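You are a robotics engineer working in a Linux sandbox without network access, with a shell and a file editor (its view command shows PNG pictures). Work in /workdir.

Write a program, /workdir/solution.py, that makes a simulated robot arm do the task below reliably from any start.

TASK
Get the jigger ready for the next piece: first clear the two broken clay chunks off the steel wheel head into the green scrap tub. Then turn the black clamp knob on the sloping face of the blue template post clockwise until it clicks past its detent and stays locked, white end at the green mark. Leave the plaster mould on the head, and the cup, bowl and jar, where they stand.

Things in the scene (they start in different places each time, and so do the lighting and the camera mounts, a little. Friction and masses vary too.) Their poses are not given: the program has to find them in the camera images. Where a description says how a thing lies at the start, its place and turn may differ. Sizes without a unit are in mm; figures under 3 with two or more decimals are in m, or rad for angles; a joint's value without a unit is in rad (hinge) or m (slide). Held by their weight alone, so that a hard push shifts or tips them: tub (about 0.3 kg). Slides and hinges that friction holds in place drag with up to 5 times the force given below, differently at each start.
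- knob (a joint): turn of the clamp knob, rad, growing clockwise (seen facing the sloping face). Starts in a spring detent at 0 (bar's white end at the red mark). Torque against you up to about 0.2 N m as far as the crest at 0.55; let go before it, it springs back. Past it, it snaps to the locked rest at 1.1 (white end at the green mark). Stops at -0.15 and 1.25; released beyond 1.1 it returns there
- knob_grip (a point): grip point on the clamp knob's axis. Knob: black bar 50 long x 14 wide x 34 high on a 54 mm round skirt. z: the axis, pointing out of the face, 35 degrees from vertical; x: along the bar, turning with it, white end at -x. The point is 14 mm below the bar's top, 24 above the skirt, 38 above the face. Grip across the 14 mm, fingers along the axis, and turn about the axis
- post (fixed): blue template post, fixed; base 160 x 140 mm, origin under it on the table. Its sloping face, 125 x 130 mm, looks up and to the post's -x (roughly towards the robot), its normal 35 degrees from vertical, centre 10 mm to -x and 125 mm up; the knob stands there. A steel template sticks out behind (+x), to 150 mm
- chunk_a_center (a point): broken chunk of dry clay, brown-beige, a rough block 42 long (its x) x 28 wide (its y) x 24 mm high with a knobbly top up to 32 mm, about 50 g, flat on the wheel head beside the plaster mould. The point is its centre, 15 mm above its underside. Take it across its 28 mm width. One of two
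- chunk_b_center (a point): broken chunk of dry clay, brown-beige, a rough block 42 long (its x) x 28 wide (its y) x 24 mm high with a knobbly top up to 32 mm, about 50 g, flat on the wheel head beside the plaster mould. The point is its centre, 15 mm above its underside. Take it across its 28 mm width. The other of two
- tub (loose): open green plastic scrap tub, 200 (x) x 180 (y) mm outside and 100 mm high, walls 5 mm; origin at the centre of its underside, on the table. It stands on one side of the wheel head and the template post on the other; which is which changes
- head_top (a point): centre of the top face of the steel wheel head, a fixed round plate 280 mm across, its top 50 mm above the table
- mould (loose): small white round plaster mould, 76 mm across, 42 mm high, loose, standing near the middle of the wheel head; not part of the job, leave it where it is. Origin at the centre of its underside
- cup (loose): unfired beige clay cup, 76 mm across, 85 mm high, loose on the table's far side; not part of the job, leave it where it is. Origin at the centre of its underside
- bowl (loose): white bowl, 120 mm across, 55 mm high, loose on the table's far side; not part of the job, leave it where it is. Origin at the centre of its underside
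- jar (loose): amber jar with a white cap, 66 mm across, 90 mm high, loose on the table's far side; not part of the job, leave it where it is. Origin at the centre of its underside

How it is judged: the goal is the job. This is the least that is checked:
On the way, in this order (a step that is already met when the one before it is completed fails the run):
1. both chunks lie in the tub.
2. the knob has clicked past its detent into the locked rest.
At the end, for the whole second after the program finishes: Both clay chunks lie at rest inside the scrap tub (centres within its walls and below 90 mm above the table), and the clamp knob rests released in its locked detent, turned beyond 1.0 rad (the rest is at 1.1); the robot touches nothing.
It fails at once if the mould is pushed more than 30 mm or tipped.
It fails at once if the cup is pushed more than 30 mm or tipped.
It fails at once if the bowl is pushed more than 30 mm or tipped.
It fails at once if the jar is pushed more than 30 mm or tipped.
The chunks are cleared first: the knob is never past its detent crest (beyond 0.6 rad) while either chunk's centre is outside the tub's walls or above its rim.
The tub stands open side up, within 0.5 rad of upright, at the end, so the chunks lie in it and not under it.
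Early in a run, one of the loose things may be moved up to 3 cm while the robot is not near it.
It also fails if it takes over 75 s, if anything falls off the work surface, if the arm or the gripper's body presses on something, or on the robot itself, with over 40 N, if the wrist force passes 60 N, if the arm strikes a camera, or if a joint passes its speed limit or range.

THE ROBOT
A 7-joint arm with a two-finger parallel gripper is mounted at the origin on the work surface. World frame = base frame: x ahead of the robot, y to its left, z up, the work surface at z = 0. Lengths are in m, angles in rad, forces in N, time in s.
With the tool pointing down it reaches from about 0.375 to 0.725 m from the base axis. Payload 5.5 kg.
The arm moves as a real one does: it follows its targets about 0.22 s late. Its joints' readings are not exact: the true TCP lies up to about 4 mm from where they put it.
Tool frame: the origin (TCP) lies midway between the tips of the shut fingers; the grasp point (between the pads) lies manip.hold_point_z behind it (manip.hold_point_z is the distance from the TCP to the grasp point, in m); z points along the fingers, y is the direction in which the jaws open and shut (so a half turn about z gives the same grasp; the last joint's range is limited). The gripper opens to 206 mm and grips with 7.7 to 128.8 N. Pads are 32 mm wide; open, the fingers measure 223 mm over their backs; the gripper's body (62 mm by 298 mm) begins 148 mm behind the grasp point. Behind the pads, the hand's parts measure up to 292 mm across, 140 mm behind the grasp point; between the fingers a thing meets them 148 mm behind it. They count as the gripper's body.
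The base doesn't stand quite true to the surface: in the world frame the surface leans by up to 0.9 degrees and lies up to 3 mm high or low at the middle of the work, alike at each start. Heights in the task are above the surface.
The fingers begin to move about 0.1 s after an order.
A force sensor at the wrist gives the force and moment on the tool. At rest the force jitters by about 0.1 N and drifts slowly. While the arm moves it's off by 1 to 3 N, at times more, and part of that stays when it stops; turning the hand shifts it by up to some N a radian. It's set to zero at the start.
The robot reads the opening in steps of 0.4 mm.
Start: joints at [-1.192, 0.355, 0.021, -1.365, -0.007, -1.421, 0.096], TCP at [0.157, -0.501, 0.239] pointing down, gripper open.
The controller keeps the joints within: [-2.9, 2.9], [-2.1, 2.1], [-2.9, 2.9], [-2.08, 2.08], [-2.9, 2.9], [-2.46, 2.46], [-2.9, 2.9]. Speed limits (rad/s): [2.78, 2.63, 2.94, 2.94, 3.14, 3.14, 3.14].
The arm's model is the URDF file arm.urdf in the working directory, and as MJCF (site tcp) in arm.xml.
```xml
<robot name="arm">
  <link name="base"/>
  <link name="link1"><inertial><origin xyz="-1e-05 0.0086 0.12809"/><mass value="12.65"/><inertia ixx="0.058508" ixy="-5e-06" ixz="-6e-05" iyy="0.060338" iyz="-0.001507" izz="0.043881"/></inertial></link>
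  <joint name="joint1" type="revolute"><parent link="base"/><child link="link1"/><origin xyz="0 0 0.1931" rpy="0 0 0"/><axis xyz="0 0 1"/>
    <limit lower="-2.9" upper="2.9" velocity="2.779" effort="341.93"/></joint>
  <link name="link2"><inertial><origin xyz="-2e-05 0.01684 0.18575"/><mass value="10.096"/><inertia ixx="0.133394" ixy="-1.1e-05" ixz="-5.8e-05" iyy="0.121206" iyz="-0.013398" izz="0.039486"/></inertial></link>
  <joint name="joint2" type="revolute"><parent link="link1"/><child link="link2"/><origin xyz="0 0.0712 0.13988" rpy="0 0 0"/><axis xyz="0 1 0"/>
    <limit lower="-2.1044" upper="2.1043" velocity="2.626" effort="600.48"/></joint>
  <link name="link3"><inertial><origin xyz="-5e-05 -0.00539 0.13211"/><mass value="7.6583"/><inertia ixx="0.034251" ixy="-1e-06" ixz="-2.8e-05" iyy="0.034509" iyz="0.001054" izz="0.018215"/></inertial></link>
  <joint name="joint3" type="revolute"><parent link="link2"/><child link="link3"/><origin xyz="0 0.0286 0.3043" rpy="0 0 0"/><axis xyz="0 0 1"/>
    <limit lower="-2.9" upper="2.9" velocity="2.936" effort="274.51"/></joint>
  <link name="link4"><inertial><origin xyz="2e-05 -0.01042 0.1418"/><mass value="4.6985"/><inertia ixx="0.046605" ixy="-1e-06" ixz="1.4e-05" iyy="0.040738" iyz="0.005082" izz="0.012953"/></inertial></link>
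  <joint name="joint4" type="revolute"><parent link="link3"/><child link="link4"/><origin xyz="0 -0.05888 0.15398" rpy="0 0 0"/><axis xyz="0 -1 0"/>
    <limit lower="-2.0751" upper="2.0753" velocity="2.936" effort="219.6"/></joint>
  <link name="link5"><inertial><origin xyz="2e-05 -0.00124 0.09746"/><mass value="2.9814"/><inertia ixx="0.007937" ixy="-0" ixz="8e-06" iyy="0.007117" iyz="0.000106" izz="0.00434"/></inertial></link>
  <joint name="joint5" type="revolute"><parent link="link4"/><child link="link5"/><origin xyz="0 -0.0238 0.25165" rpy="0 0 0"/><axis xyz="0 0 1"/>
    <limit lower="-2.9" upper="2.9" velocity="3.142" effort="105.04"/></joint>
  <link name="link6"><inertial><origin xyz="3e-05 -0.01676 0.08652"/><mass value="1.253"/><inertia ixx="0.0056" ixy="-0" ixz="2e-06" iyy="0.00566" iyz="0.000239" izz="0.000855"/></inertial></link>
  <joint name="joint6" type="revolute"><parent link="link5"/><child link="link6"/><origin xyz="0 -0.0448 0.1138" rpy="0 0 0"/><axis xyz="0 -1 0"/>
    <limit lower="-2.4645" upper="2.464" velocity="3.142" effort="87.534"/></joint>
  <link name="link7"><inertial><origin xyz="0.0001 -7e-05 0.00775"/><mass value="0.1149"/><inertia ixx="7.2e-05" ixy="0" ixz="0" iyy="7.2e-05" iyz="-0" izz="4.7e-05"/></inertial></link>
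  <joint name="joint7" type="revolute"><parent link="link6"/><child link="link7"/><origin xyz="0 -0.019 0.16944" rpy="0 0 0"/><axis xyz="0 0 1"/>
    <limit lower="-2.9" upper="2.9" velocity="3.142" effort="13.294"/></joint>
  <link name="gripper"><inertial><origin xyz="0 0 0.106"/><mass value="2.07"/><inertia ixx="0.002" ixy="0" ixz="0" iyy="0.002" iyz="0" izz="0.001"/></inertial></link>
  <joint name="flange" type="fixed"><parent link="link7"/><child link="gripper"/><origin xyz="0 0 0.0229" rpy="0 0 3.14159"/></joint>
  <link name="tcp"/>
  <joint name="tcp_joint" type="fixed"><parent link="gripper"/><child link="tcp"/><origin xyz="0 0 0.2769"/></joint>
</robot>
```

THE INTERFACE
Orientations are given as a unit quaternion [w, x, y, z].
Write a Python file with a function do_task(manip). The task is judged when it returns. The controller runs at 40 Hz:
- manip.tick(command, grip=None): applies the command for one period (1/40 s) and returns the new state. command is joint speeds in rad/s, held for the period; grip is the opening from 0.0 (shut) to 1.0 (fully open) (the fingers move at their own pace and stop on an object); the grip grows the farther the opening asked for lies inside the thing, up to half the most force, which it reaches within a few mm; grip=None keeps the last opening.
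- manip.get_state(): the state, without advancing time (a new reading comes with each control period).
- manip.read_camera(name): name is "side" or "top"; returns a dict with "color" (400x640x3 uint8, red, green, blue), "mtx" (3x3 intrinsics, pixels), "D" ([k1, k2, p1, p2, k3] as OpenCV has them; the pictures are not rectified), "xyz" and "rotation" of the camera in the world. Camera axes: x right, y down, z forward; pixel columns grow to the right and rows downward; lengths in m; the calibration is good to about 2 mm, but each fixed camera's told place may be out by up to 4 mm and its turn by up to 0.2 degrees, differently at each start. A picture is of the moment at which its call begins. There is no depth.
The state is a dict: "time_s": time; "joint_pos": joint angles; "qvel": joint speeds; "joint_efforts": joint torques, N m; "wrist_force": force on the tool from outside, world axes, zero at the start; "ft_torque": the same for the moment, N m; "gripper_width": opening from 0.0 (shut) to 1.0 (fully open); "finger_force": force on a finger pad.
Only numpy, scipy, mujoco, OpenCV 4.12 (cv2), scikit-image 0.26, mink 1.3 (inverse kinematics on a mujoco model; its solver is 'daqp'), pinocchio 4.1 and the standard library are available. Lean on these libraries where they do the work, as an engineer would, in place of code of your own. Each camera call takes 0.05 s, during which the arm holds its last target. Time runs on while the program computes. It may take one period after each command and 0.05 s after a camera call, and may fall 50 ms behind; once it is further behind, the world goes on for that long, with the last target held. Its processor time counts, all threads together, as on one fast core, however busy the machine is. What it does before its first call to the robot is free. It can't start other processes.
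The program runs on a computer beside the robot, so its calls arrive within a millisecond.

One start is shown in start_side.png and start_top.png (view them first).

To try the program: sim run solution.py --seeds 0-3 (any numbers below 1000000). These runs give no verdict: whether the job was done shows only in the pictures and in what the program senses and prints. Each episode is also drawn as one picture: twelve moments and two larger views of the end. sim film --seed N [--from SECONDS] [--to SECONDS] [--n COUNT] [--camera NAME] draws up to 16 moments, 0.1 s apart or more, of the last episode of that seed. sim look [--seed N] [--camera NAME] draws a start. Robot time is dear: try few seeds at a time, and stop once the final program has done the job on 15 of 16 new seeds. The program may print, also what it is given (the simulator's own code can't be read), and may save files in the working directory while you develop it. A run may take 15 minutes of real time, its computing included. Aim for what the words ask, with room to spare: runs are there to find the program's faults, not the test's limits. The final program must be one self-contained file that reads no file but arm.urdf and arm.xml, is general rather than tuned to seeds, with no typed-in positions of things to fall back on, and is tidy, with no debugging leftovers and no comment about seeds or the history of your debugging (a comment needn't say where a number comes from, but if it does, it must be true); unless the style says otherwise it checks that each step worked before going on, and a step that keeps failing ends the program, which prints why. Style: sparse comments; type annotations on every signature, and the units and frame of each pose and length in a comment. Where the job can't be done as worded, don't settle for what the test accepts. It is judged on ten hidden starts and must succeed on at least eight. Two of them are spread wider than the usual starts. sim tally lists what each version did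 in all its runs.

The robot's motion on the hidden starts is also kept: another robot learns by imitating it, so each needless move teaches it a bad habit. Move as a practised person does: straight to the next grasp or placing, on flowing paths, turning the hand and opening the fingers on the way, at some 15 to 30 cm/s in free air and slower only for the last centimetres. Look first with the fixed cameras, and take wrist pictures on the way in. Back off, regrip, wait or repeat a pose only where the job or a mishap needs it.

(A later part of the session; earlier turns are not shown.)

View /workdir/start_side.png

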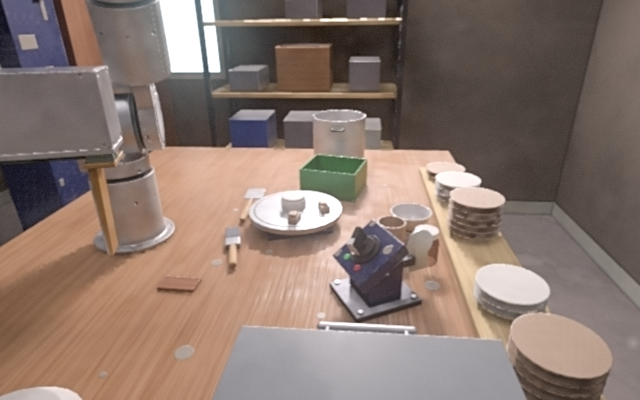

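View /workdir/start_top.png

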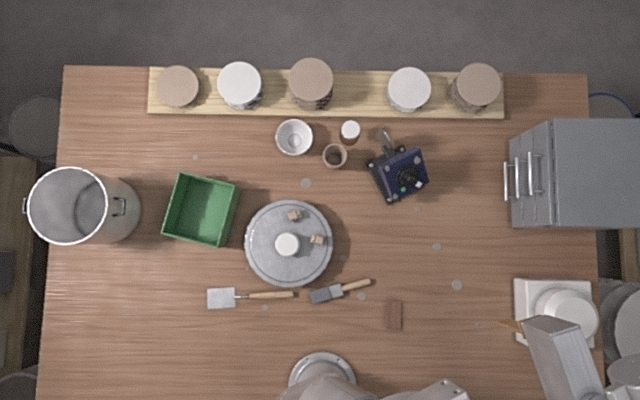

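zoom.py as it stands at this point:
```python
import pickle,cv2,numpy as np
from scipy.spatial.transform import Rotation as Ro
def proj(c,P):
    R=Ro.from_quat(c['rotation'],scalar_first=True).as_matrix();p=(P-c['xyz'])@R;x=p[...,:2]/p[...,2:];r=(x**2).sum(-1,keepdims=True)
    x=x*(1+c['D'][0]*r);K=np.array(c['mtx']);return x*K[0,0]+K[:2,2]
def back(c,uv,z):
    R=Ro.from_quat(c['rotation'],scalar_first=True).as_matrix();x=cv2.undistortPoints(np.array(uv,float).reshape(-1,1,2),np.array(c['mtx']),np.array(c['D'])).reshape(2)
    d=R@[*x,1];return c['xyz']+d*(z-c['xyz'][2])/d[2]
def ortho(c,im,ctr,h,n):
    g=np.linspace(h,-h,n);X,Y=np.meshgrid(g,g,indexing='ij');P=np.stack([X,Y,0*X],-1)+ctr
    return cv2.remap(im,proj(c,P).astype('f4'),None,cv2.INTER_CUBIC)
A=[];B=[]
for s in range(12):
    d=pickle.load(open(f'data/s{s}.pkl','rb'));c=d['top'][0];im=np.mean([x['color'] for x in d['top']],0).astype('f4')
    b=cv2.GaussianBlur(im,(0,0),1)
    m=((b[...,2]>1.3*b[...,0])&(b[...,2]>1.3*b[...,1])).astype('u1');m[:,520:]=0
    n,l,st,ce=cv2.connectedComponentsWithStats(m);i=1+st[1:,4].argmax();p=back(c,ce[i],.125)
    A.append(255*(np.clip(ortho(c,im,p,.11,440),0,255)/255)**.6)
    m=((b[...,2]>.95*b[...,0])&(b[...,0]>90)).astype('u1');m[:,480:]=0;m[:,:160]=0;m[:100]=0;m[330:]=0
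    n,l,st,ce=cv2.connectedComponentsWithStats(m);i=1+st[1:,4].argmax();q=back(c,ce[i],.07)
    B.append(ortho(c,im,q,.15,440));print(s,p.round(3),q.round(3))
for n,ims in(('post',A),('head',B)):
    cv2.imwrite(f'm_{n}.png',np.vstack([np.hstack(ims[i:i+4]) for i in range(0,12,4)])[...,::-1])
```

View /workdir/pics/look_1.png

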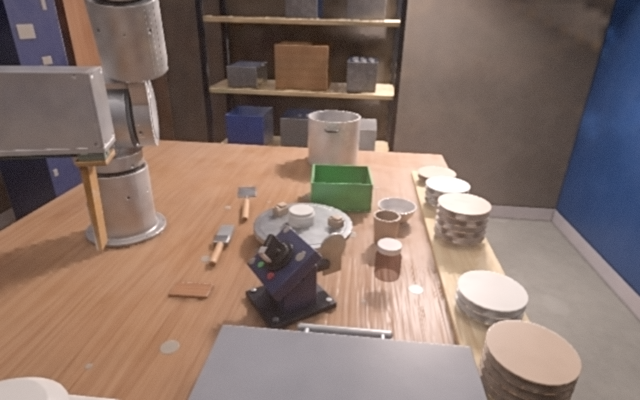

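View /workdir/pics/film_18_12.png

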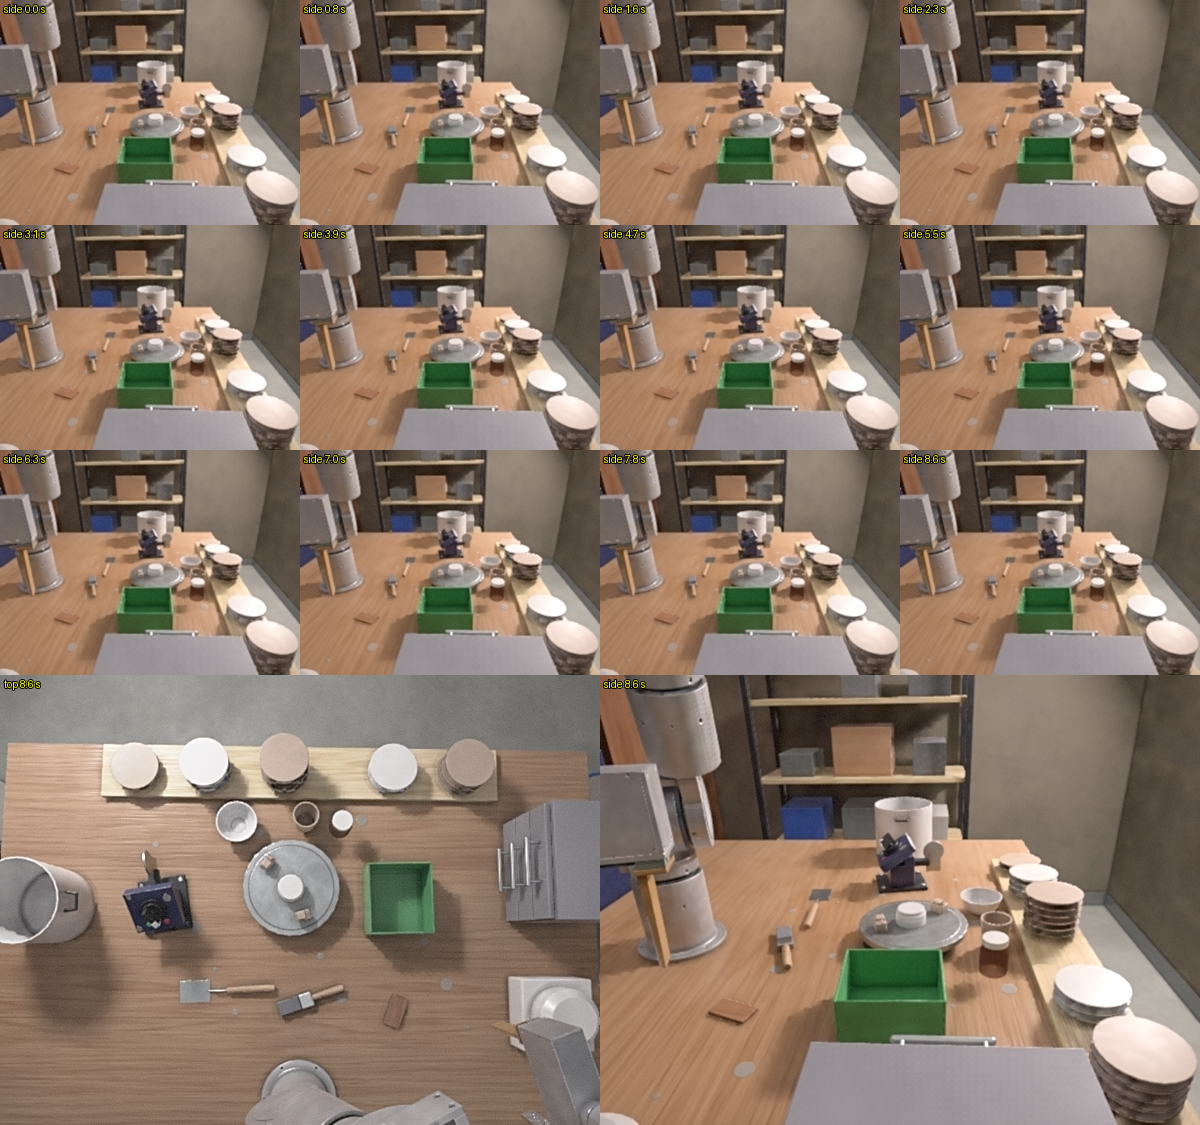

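```bash
cd /workdir; cat > geo.py <<'E'
import pickle,cv2,numpy as np,time
from scipy.spatial.transform import Rotation as Ro
from scipy.optimize import least_squares
src=open('zoom.py').read();exec(src[:src.index('A=[]')])
def box(x0,x1,y0,y1,*zs): return np.array([[x,y,z] for x in(x0,x1) for y in(y0,y1) for z in zs])
def disc(x,y,r,*zs):
    a=np.arange(16)*np.pi/8;return np.array([[x+r*np.cos(t),y+r*np.sin(t),z] for t in a for z in zs])
names='thick ring ringh skirt a0 w0 w1 ww wz mr ma mrad baseh fx fy dz'.split()
G0=np.array([.02,.032,.004,.027,.55,.011,.026,.008,.053,.045,.55,.008,.012,.0625,.065,0])
def parts(p,G):
    g=dict(zip(names,G));Rz=Ro.from_euler('z',p[2]).as_matrix();o=np.array([p[0],p[1],g['dz']])
    F=Rz@Ro.from_euler('y',-np.radians(35)).as_matrix();c=o+Rz@[-.01,0,.125];K=F@Ro.from_euler('z',g['a0']).as_matrix()
    f=lambda P:P@F.T+c;k=lambda P:P@K.T+c;fx,fy=g['fx'],g['fy']
    mx,my=-g['mr']*np.cos(g['ma']),g['mr']*np.sin(g['ma'])
    return [box(-.08,.08,-.07,.07,0,g['baseh'])@Rz.T+o,f(box(-fx,fx,-fy,fy,0,-g['thick'])),f(box(-fx,fx,-fy,fy,0)),
      f(disc(mx,my,g['mrad'],.001)),f(disc(mx,-my,g['mrad'],.001)),f(disc(0,0,g['ring'],0,g['ringh'])),f(disc(0,0,g['skirt'],.004,.014)),
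      k(box(-.025,.025,-.007,.007,.016,.052)),k(box(-g['w1'],-g['w0'],-g['ww'],g['ww'],g['wz']))]
def hull(c,P): return cv2.convexHull(proj(c,P).astype('f4'),returnPoints=False)[:,0]
def cover(c,P,px):
    h=proj(c,P)[hull(c,P)];e=np.roll(h,-1,0)-h;n=np.c_[e[:,1],-e[:,0]];n/=np.linalg.norm(n,axis=1)[:,None]
    d=(n@px.T-(n*h).sum(1)[:,None]).max(0);return .5-.5*np.tanh(d/.8)
def res(c,Ps,px,col):
    left=np.ones(len(px));L=[]
    for P in Ps[::-1]:
        a=cover(c,P,px)*left;left=left-a;L.append(a)
    A=np.array(L+[left]);w=np.linalg.solve(A@A.T+1e-3*np.eye(len(A)),A@col);return (A.T@w-col).ravel()
D=[]
for s in range(18):
    d=pickle.load(open(f'data/s{s}.pkl','rb'));c=d['top'][0];im=np.mean([x['color'] for x in d['top']],0).astype('f4')
    b=cv2.GaussianBlur(im,(0,0),1)
    m=((b[...,2]>1.2*b[...,0])&(b[...,2]>1.2*b[...,1])).astype('u1');m[:,520:]=0;m[:100]=0
    n,l,st,ce=cv2.connectedComponentsWithStats(m);i=1+st[1:,4].argmax();p=back(c,ce[i],.125)
    M=np.zeros_like(m);cv2.fillConvexPoly(M,cv2.convexHull(np.argwhere(l==i)[:,::-1].astype('i4')),1);M=cv2.dilate(M,np.ones((13,13)))
    ij=np.argwhere(M);px=ij[:,::-1].astype(float);col=np.sqrt(im[M>0])@np.array([[1,0,-1],[-.5,1,-.5],[.15,.15,.15]]).T
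    ys=np.arange(-1.2,1.21,.15);y=ys[np.argmin([(res(c,parts([p[0]+.008*np.cos(y),p[1]+.008*np.sin(y),y],G0),px,col)**2).sum() for y in ys])]
    r=least_squares(lambda q:res(c,parts(q,G0),px,col),[p[0]+.008,p[1],y],x_scale=[.003,.003,.05],loss='soft_l1',f_scale=.3)
    print(s,y.round(2),r.x.round(4),r.nfev,r.fun.std().round(3));D.append([c,im,px,col,r.x])
G=G0.copy();free=[0,1,4,5,6,7,9,10,11,13,14]
def allres(v):
    G[free]=v[:len(free)];P=v[len(free):].reshape(-1,3)
    return np.concatenate([res(d[0],parts(p,G),d[2],d[3]) for d,p in zip(D,P)])
from scipy.sparse import block_diag,hstack
S=block_diag([np.ones((d[3].size,3)) for d in D]);S=hstack([np.ones((S.shape[0],len(free))),S])
r=least_squares(allres,np.r_[G0[free],np.ravel([d[4] for d in D])],jac_sparsity=S,x_scale='jac',loss='soft_l1',f_scale=.3,max_nfev=25)
allres(r.x);print(dict(zip(names,G.round(4).tolist())));P=r.x[len(free):].reshape(-1,3);print(P.round(4))
ims=[]
for d,p in zip(D,P):
    c=d[0];u=(proj(c,np.r_[p[:2],.1])-32).astype(int);im=cv2.resize(255*(d[1][u[1]:u[1]+64,u[0]:u[0]+64]/255)**.6,None,fx=5,fy=5,interpolation=cv2.INTER_CUBIC).clip(0,255).astype('u1')
    for Q in parts(p,G): cv2.polylines(im,[((proj(c,Q)[hull(c,Q)]-u+.5)*5).astype('i4')],True,(255,255,0),1)
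    ims.append(im)
cv2.imwrite('m_post.png',np.vstack([np.hstack(ims[i:i+6]) for i in range(0,18,6)])[...,::-1])
E
time python geo.py
```

View /workdir/m_post.png

```bash
cd /workdir; cat > calib.py <<'E'
import mujoco,numpy as np,pickle
from scipy.spatial.transform import Rotation as Ro
m=mujoco.MjModel.from_xml_path('arm.xml');d=mujoco.MjData(m)
def fk(q):
    d.qpos[:]=q;mujoco.mj_kinematics(m,d);mujoco.mj_comPos(m,d);return d.site_xpos[0].copy(),d.site_xmat[0].reshape(3,3).copy()
def do_task(manip):
    s=manip.get_state();q=s['joint_pos'].copy();log=[];pics=[]
    def go(p,R,g=0.):
        nonlocal q,s
        n=q.copy()
        for _ in range(2):
            a,b=fk(n);J=np.zeros((6,7));mujoco.mj_jacSite(m,d,J[:3],J[3:],0);J[:,2]=0
            n+=J.T@np.linalg.solve(J@J.T+1e-6*np.eye(6),np.r_[p-a,Ro.from_matrix(R@b.T).as_rotvec()])
        s=manip.tick((n-q)*40,g);q=n
        log.append(np.r_[s['time_s'],p,fk(s['joint_pos'])[0],s['wrist_force'],s['gripper_width'],s['finger_force']])
    def move(p1,R1,T,pic=False):
        p0,R0=fk(q);w=Ro.from_matrix(R1@R0.T).as_rotvec();N=int(T*40)
        for i in range(1,N+1):
            u=i/N;u=u*u*(3-2*u);go(p0+(p1-p0)*u,Ro.from_rotvec(w*u).as_matrix()@R0)
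            if pic and i==N//2: manip.read_camera('top')
    R=Ro.from_euler('z',-1.57).as_matrix()@np.diag([1,-1,-1.])
    for k,(x,y,z) in enumerate([(.25,-.42,0),(.68,-.235,0),(.5,-.085,.05),(.41,.06,0),(.56,.42,0),(.25,.42,0)]):
        move(np.array([x,y,.23]),R,2,k==1)
        pics.append((s['joint_pos'],manip.read_camera('top'),manip.read_camera('side')))
        p=np.array([x,y,z+.016]);move(p,R,1.3)
        for _ in range(16):go(p,R)
        f0=s['wrist_force'].copy()
        while s['wrist_force'][2]-f0[2]<2.5 and p[2]>z-.02:
            p[2]-=.007/40;go(p,R)
        c=fk(s['joint_pos'])[0]
        for _ in range(16):go(p,R)
        print('touch',c.round(4),'cmd',p.round(4),'rest',fk(s['joint_pos'])[0].round(4),'F',(s['wrist_force']-f0).round(1),f0.round(1))
        pics.append((s['joint_pos'],manip.read_camera('top'),manip.read_camera('side')))
        move(np.array([x,y,.23]),R,1.2)
    for _ in range(40):go(np.array([x,y,.23]),R,.3)
    pickle.dump((np.array(log),pics),open('data/calib.pkl','wb'))
E
sim run calib.py --seeds 0; python - <<'E'
import pickle,numpy as np,cv2
np.set_printoptions(suppress=True,precision=3,linewidth=150)
L,P=pickle.load(open('/workdir/data/calib.pkl','rb'))
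print(L[:70:3,[0,10,11]].T);print(L[-40::2,[0,10]].T)
i=[i for i in np.where(np.diff(L[:,0])>.04)[0] if np.linalg.norm(L[i,1:4]-L[i-1,1:4])>.004][0]
V=np.diff(L,axis=0)/np.diff(L[:,0])[:,None]
print(np.c_[L[1:,0],V[:,1],V[:,4],L[1:,7:10]][list(range(i-42,i-20,2))+list(range(i-2,i+22))])
cv2.imwrite('/workdir/m.png',np.vstack([np.hstack([P[k][j]['color'] for k in (2,4,5)]) for j in(1,2)])[...,::-1])
E
```

View /workdir/m.png

```text
0 0.15 [0.5271 0.2186 0.0635] 97 0.495
1 0.3 [0.586  0.3454 0.3682] 17 0.441
2 -0.15 [ 0.4546  0.3313 -0.4922] 62 0.375
3 -0.45 [ 0.4739  0.2593 -0.5202] 39 0.442
4 -0.0 [ 0.4964  0.3414 -0.0468] 21 0.46
5 0.15 [ 0.604  -0.1942  0.1596] 34 0.371
6 1.05 [ 0.62   -0.2473  1.4354] 58 0.37
7 -0.3 [ 0.6101  0.3442 -0.1135] 48 0.502
8 0.15 [ 0.5381 -0.2149  0.1159] 29 0.411
9 -0.9 [ 0.5355 -0.2721 -0.8488] 36 0.493
10 -1.05 [ 0.6441  0.302  -1.0334] 32 0.457
11 -0.6 [ 0.5046 -0.3153 -0.5409] 19 0.444
12 0.15 [0.5448 0.3962 0.1445] 27 0.452
13 -0.45 [ 0.511  -0.329  -0.0838] 41 0.3
14 -0.0 [ 0.4795 -0.4058  0.2783] 48 0.357
15 1.2 [ 0.5915 -0.3432  1.4874] 59 0.318
16 -0.15 [ 0.4638  0.3484 -0.0771] 47 0.467
17 0.9 [ 0.5358 -0.3386  1.2128] 65 0.405
{'thick': 0.0332, 'ring': 0.0352, 'ringh': 0.004, 'skirt': 0.027, 'a0': 0.472, 'w0': 0.0101, 'w1': 0.0272, 'ww': 0.0085, 'wz': 0.053, 'mr': 0.0456, 'ma': 0.4749, 'mrad': 0.0146, 'baseh': 0.012, 'fx': 0.0577, 'fy': 0.062, 'dz': 0.0}
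[[ 0.5262  0.22    0.09  ]
 [ 0.587   0.3474  0.3917]
 [ 0.4548  0.3338 -0.4862]
 [ 0.4715  0.2621 -0.5132]
 [ 0.4968  0.3433 -0.037 ]
 [ 0.604  -0.1951  0.1511]
 [ 0.6195 -0.2491  1.4627]
 [ 0.611   0.3456 -0.0697]
 [ 0.5369 -0.2165  0.105 ]
 [ 0.5331 -0.2746 -0.8594]
 [ 0.6424  0.3011 -1.0316]
 [ 0.5041 -0.3176 -0.565 ]
 [ 0.5444  0.3978  0.1809]
 [ 0.5113 -0.3301 -0.1326]
 [ 0.479  -0.4076  0.2492]
 [ 0.5894 -0.3432  1.5556]
 [ 0.4619  0.3502 -0.0528]
 [ 0.5345 -0.3386  1.2397]]

real	0m15.050s
user	0m24.867s
sys	0m0.260s
```

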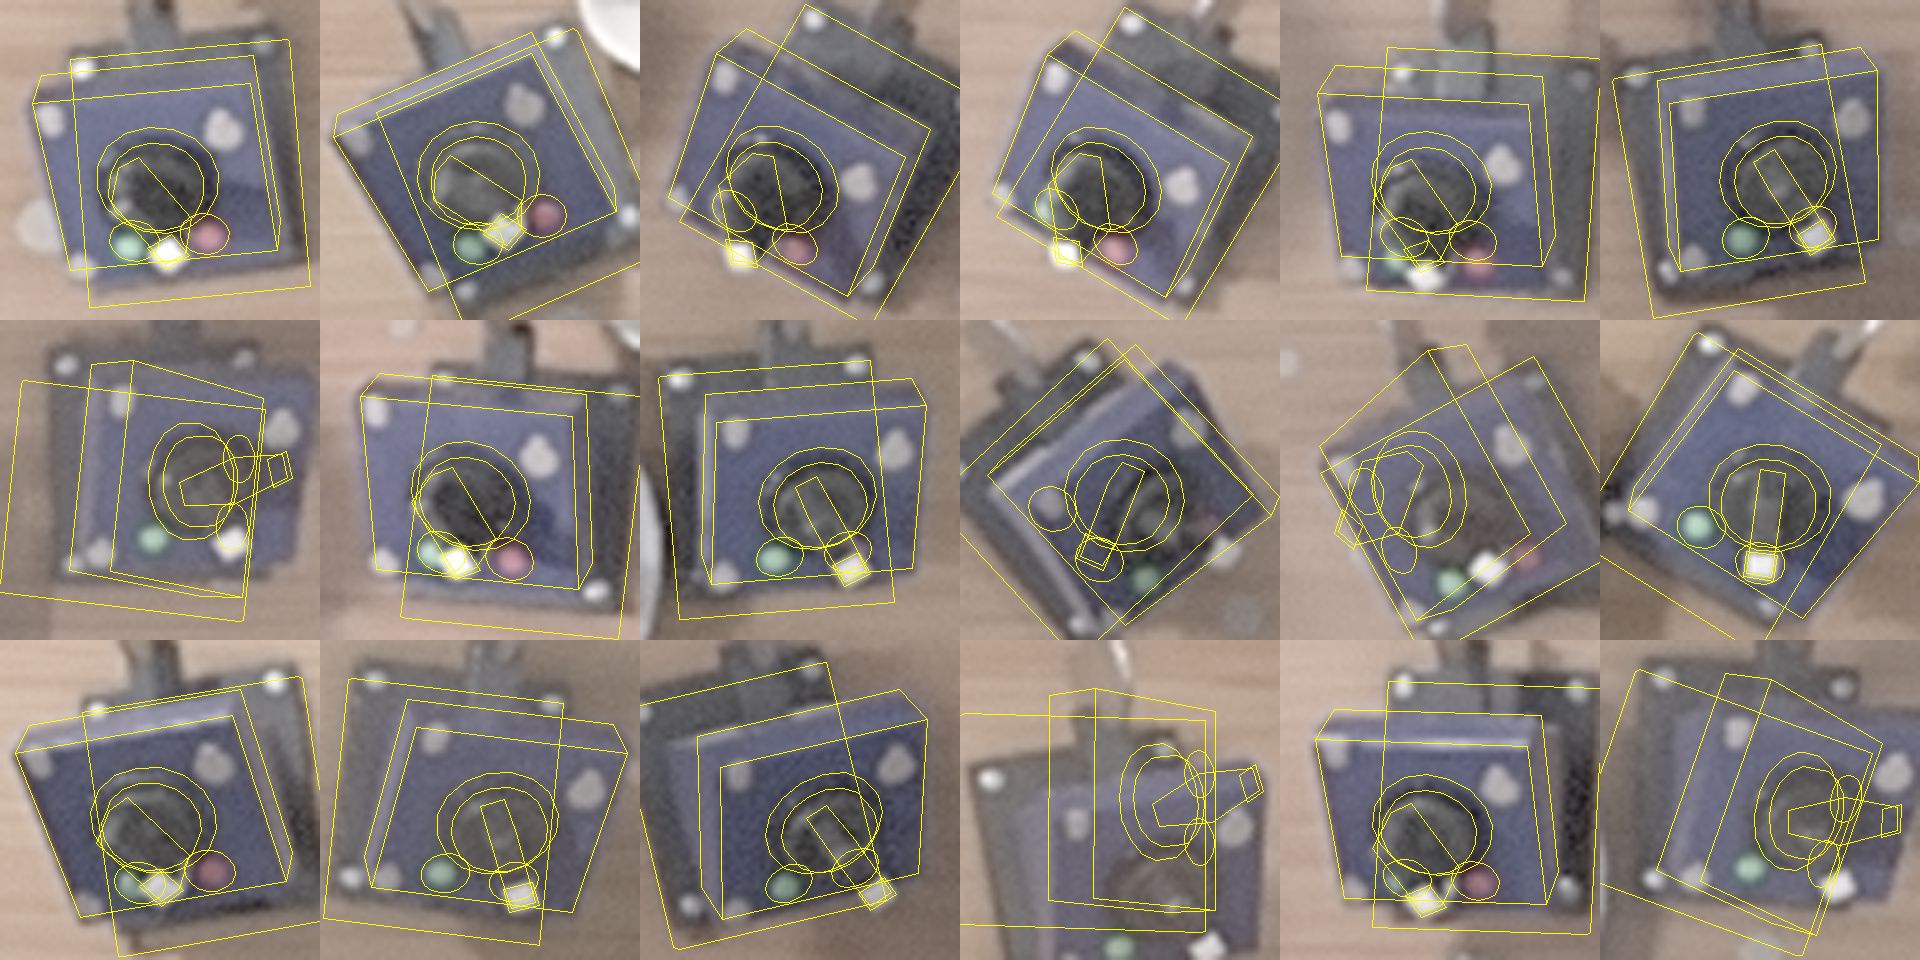

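```text
seed 0: ran (54.98 s)
  peaks (forces smoothed over 0.04 s; joint_speed as a share of its limit): {'wrist_N': 51.65, 'joint_speed': 0.34}
  printed:
    touch [ 0.2504 -0.4205 -0.0016] cmd [ 0.25   -0.42   -0.0034] rest [ 0.2504 -0.4205 -0.0017] F [-0.6  9.6 39.2] [ 0.4 -0.2 -0.2]
    touch [ 0.6805 -0.2351 -0.0032] cmd [ 0.68   -0.235  -0.0052] rest [ 0.6806 -0.2351 -0.0033] F [-5.2  4.6 20.3] [ 0.6 -0.3 -0. ]
    touch [ 0.5005 -0.0853  0.046 ] cmd [ 0.5    -0.085   0.0441] rest [ 0.5005 -0.0853  0.0459] F [-7.9  5.7 35.9] [0.7 0.  0. ]
    touch [ 0.4106  0.0604 -0.0048] cmd [ 0.41    0.06   -0.0066] rest [ 0.4106  0.0604 -0.005 ] F [-9.7  2.6 50.9] [ 0.4 -0.1  0. ]
    touch [ 0.5605  0.4202 -0.0084] cmd [ 0.56    0.42   -0.0104] rest [ 0.5605  0.4202 -0.0084] F [-6.1 -2.  21.9] [0.5 0.3 0. ]
    touch [ 0.2502  0.4207 -0.0081] cmd [ 0.25    0.42   -0.0099] rest [ 0.2502  0.4206 -0.0082] F [-7.5 -4.5 40.1] [0.1 0.5 0.2]
seed 0 drawn, picture: /workdir/pics/film_19_0.png
1 run
[[0.025 0.1   0.175 0.25  0.325 0.4   0.475 0.55  0.625 0.7   0.775 0.85  0.925 1.    1.075 1.15  1.225 1.3   1.375 1.45  1.525 1.6   1.675 1.75 ]
 [0.999 0.999 0.95  0.865 0.774 0.68  0.587 0.493 0.4   0.306 0.215 0.121 0.035 0.007 0.002 0.002 0.002 0.002 0.002 0.002 0.002 0.002 0.002 0.002]
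 [0.    0.    0.    0.    0.    0.    0.    0.    0.    0.    0.    0.    0.    0.    0.    0.    0.    0.    0.    0.    0.    0.    0.    0.   ]]
[[52.7   52.75  52.8   52.85  52.9   52.95  53.    53.05  53.1   53.15  53.2   53.25  53.3   53.35  53.4   53.45  53.5   53.55  53.6   53.65 ]
 [ 0.002  0.002  0.011  0.053  0.108  0.167  0.229  0.275  0.292  0.297  0.299  0.299  0.301  0.301  0.301  0.301  0.301  0.301  0.301  0.301]]
[[ 8.25   0.     0.003  0.553 -0.724  1.129]
 [ 8.3    0.008  0.002  0.817 -0.438  1.527]
 [ 8.35   0.039  0.002 -0.412 -1.271  1.95 ]
 [ 8.4    0.068  0.003 -0.106 -0.713  1.835]
 [ 8.45   0.096  0.009 -0.854 -0.444  1.091]
 [ 8.5    0.122  0.02  -0.425 -0.19   0.528]
 [ 8.55   0.147  0.04  -0.672 -0.544  0.055]
 [ 8.6    0.17   0.066 -0.741 -0.934 -0.638]
 [ 8.65   0.191  0.096 -1.08  -1.946 -1.039]
 [ 8.7    0.211  0.126 -1.039 -1.288 -0.07 ]
 [ 8.75   0.229  0.152  0.162 -0.005  0.583]
 [ 9.25   0.322  0.3    0.047 -0.406  0.158]
 [ 9.275  0.322  0.304  0.12  -0.401  0.431]
 [ 9.35   0.107  0.309  1.619  0.405 -0.183]
 [ 9.375  0.322  0.301  1.424  0.424  0.458]
 [ 9.4    0.321  0.285  0.207  0.056  1.43 ]
 [ 9.425  0.32   0.268  1.545  0.536  1.647]
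 [ 9.45   0.318  0.253  1.009  0.018  1.078]
 [ 9.475  0.316  0.244  0.274 -0.892  0.73 ]
 [ 9.5    0.314  0.243 -0.938 -0.085  0.267]
 [ 9.525  0.311  0.247 -0.657  0.207 -0.622]
 [ 9.55   0.308  0.257 -0.233 -0.217 -0.946]
 [ 9.575  0.304  0.268  0.1   -0.352 -0.498]
 [ 9.6    0.3    0.279  1.159 -1.247  1.725]
 [ 9.625  0.296  0.289  1.515 -0.307  0.588]
 [ 9.65   0.291  0.297  0.998 -1.34   0.218]
 [ 9.675  0.286  0.303  1.041 -1.08   1.284]
 [ 9.7    0.28   0.306  0.486  0.25  -0.279]
 [ 9.725  0.274  0.307 -0.18  -0.145 -1.06 ]
 [ 9.75   0.268  0.307  0.352 -0.747  0.1  ]
 [ 9.775  0.261  0.304  0.677  0.35  -0.223]
 [ 9.8    0.253  0.3    0.452  0.197  0.462]
 [ 9.825  0.246  0.296  1.37   0.331 -0.224]
 [ 9.85   0.238  0.291  0.32   0.026  0.736]
 [ 9.875  0.229  0.286  0.019  0.401  0.258]]
```

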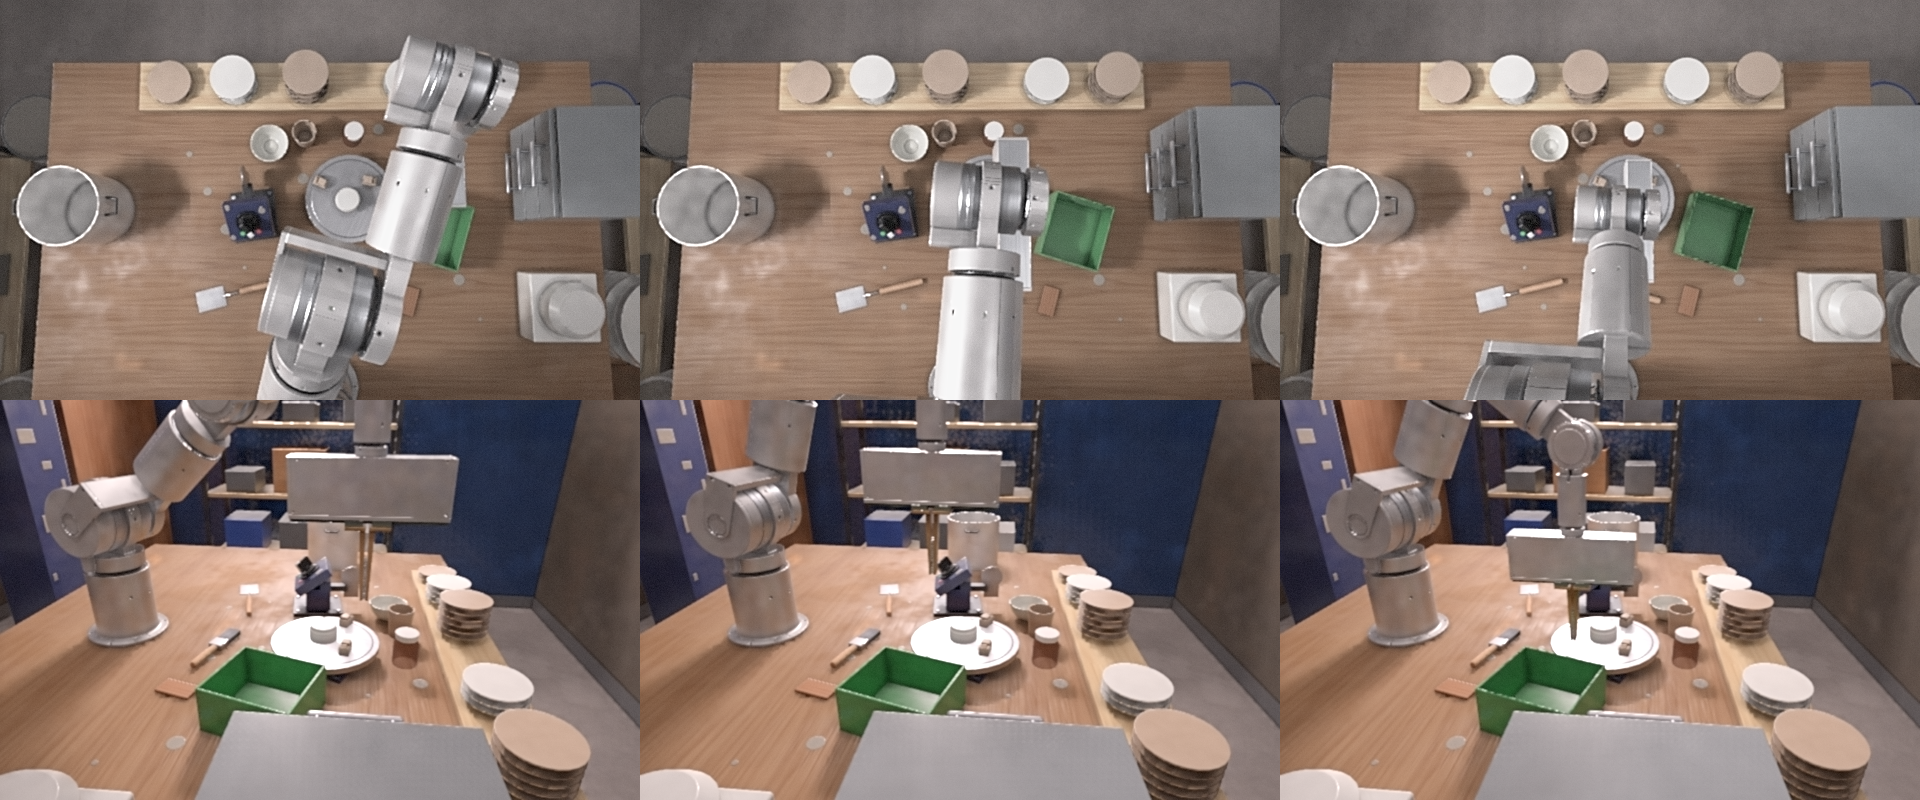

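```bash
cd /workdir; python - <<'E'
s=open('geo.py').read()
s=s.replace("baseh fx fy dz'","baseh fx fy dz bx0 bx1 by s1x s1y s2x s2y s3x s3y boltx bolty'").replace(".0625,.065,0])",".0625,.065,-.003,-.07,.075,.07,.048,.052,.036,-.042,-.048,.055,.065,.055])")
s=s.replace("g['dz']])","g['dz']-.008*p[1]])").replace("box(-.08,.08,-.07,.07,0,g['baseh'])@Rz.T+o,","box(g['bx0'],g['bx1'],-g['by'],g['by'],0,g['baseh'])@Rz.T+o,*[disc(a*g['boltx'],b*g['bolty'],.007,.016)@Rz.T+o for a in(-1,1) for b in(-1,1)],")
s=s.replace("      f(disc(mx,my","      *[f(disc(g[f's{i}x'],g[f's{i}y'],r,.001)) for i,r in((1,.009),(2,.011),(3,.008))],f(disc(mx,my")
a=s.index("    ys=np.arange");b=s.index("    print(s,y")
s=s[:a]+'''    Lg=np.log(b+8);blue=np.clip((Lg[...,2]-Lg[...,1])/.25,0,1);lum=Lg.mean(-1);lum-=np.median(lum[l==i]);green=np.clip((Lg[...,1]-Lg[...,[0,2]].max(-1))/.1,0,1)
    sh=np.stack(np.meshgrid(*[np.arange(-8,9)]*2),-1).reshape(-1,1,2);best=(-9,)
    for y in np.arange(-1.6,1.61,.1):
        F=Ro.from_euler('ZY',[y,-np.radians(35)]).as_matrix()
        def sm(I,P):
            u=np.rint(proj(c,P@F.T+p)+sh).astype(int);return I[u[...,1],u[...,0]].mean(1)
        sc=sm(blue,disc(0,0,.05,0))-sm(blue,disc(0,0,.02,.01))+.5*sm(lum,np.array([[-.018*.85,-.018*.52,.052]]))+.5*sm(green,np.array([[-.045*.85,.045*.52,0]]))
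        if sc.max()>best[0]:best=(sc.max(),y,back(c,ce[i]+sh[sc.argmax(),0],.122))
    _,y,p=best;print(best)
    r=least_squares(lambda q:res(c,parts(q,G0),px,col),[p[0]+.01*np.cos(y),p[1]+.01*np.sin(y),y],x_scale=[.003,.003,.05],loss='soft_l1',f_scale=.3)
'''+s[b:]
s=s.replace("free=[0,1,4,5,6,7,9,10,11,13,14]","free=[0,1,4,5,6,7,9,10,13,14]+list(range(16,27))").replace("[.15,.15,.15]","[.3,.3,.3]").replace("(13,13)","(19,19)")
open('geo.py','w').write(s)
E
time python geo.py
```

View /workdir/m_post.png

```text
(np.float32(1.7489336), np.float64(0.10000000000000142), array([0.51129024, 0.22201006, 0.122     ]))
0 0.1 [0.5263 0.2196 0.1078] 58 0.728
(np.float32(1.7934606), np.float64(0.5000000000000018), array([0.57188982, 0.34711941, 0.122     ]))
1 0.5 [0.5847 0.3464 0.3625] 17 0.655
(np.float32(1.0298285), np.float64(-0.399999999999999), array([0.44896028, 0.34571685, 0.122     ]))
2 -0.4 [ 0.4519  0.3353 -0.509 ] 31 0.605
(np.float32(1.4575883), np.float64(-0.5999999999999992), array([0.4562803 , 0.26804879, 0.122     ]))
3 -0.6 [ 0.4696  0.2615 -0.5063] 21 0.655
(np.float32(1.7382714), np.float64(-0.09999999999999876), array([0.47393145, 0.34235008, 0.122     ]))
4 -0.1 [ 0.4871  0.3427 -0.0382] 28 0.626
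(np.float32(1.7514751), np.float64(0.3000000000000016), array([ 0.58843553, -0.19207739,  0.122     ]))
5 0.3 [ 0.6027 -0.1965  0.1251] 23 0.561
(np.float32(1.7305318), np.float64(-0.09999999999999876), array([ 0.62024831, -0.2689033 ,  0.122     ]))
6 -0.1 [ 0.6309 -0.2649  0.0151] 21 0.453
(np.float32(1.7473764), np.float64(-0.09999999999999876), array([0.5972642, 0.3500038, 0.122    ]))
7 -0.1 [ 0.6119  0.3479 -0.0771] 28 0.753
(np.float32(1.8008678), np.float64(0.10000000000000142), array([ 0.52662405, -0.217372  ,  0.122     ]))
8 0.1 [ 0.5365 -0.2153  0.1059] 26 0.614
(np.float32(1.6728137), np.float64(0.800000000000002), array([ 0.51281979, -0.27665213,  0.122     ]))
9 0.8 [ 0.5254 -0.2753  0.6459] 33 0.617
(np.float32(1.75666), np.float64(0.5000000000000018), array([0.61918555, 0.28926034, 0.122     ]))
10 0.5 [0.6341 0.2882 0.3622] 16 0.543
(np.float32(1.7887622), np.float64(-0.4999999999999991), array([ 0.49363898, -0.30734666,  0.122     ]))
11 -0.5 [ 0.5038 -0.317  -0.5731] 17 0.604
(np.float32(1.7904935), np.float64(0.2000000000000015), array([0.53238149, 0.39963629, 0.122     ]))
12 0.2 [0.5429 0.3976 0.1453] 16 0.747
(np.float32(1.5518124), np.float64(-0.09999999999999876), array([ 0.50509401, -0.3271939 ,  0.122     ]))
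13 -0.1 [ 0.5115 -0.3306 -0.1652] 29 0.438
(np.float32(1.7755554), np.float64(0.3000000000000016), array([ 0.46508914, -0.40786308,  0.122     ]))
14 0.3 [ 0.4785 -0.4074  0.2471] 19 0.515
(np.float32(0.32386142), np.float64(1.0000000000000022), array([ 0.5648291 , -0.37574228,  0.122     ]))
15 1.0 [ 0.5736 -0.3523  0.9415] 31 0.544
(np.float32(1.457624), np.float64(-0.09999999999999876), array([0.44981423, 0.35135114, 0.122     ]))
16 -0.1 [ 0.4614  0.3499 -0.0869] 25 0.801
(np.float32(1.7358525), np.float64(-0.09999999999999876), array([ 0.52815865, -0.35396263,  0.122     ]))
17 -0.1 [ 0.5416 -0.3539 -0.0485] 18 0.472
{'thick': 0.0369, 'ring': 0.0367, 'ringh': 0.004, 'skirt': 0.027, 'a0': 0.5291, 'w0': 0.0065, 'w1': 0.0239, 'ww': 0.0086, 'wz': 0.053, 'mr': 0.0454, 'ma': 0.5691, 'mrad': 0.008, 'baseh': 0.012, 'fx': 0.0589, 'fy': 0.0628, 'dz': -0.003, 'bx0': -0.0654, 'bx1': 0.0952, 'by': 0.0706, 's1x': 0.054, 's1y': 0.0519, 's2x': 0.032, 's2y': -0.0435, 's3x': -0.0486, 's3y': 0.056, 'boltx': 0.0728, 'bolty': 0.0558}
[[ 0.5218  0.2201  0.1137]
 [ 0.5849  0.3477  0.3849]
 [ 0.4501  0.337  -0.4769]
 [ 0.4667  0.2647 -0.505 ]
 [ 0.4826  0.3426 -0.0382]
 [ 0.6015 -0.1975  0.1358]
 [ 0.6294 -0.2657  0.0409]
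 [ 0.609   0.3483 -0.0575]
 [ 0.5338 -0.2172  0.1034]
 [ 0.524  -0.2768  0.6531]
 [ 0.6316  0.288   0.3861]
 [ 0.5019 -0.3168 -0.5533]
 [ 0.5413  0.3984  0.1836]
 [ 0.5092 -0.331  -0.1495]
 [ 0.4763 -0.4082  0.2553]
 [ 0.5739 -0.3551  0.9339]
 [ 0.4584  0.3511 -0.0598]
 [ 0.5386 -0.355  -0.0411]]

real	0m37.282s
user	0m54.284s
sys	0m0.626s
```

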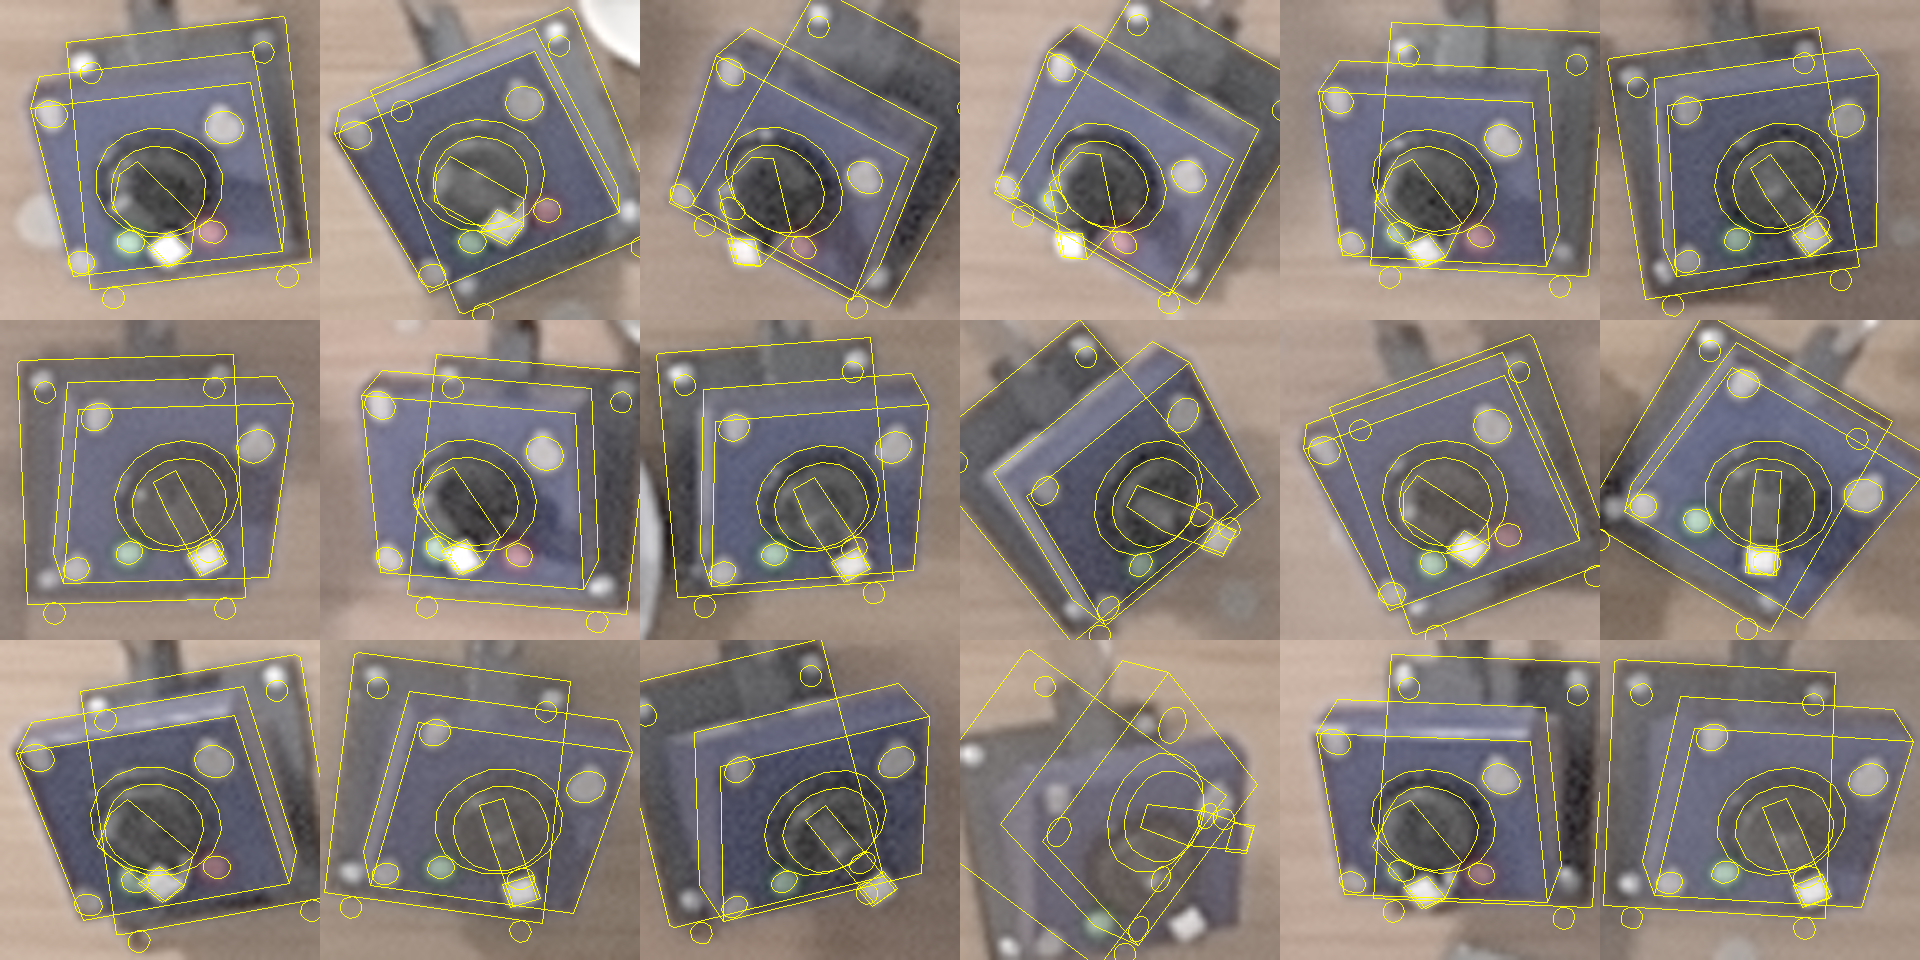

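View /workdir/m.png

View /workdir/m2.png

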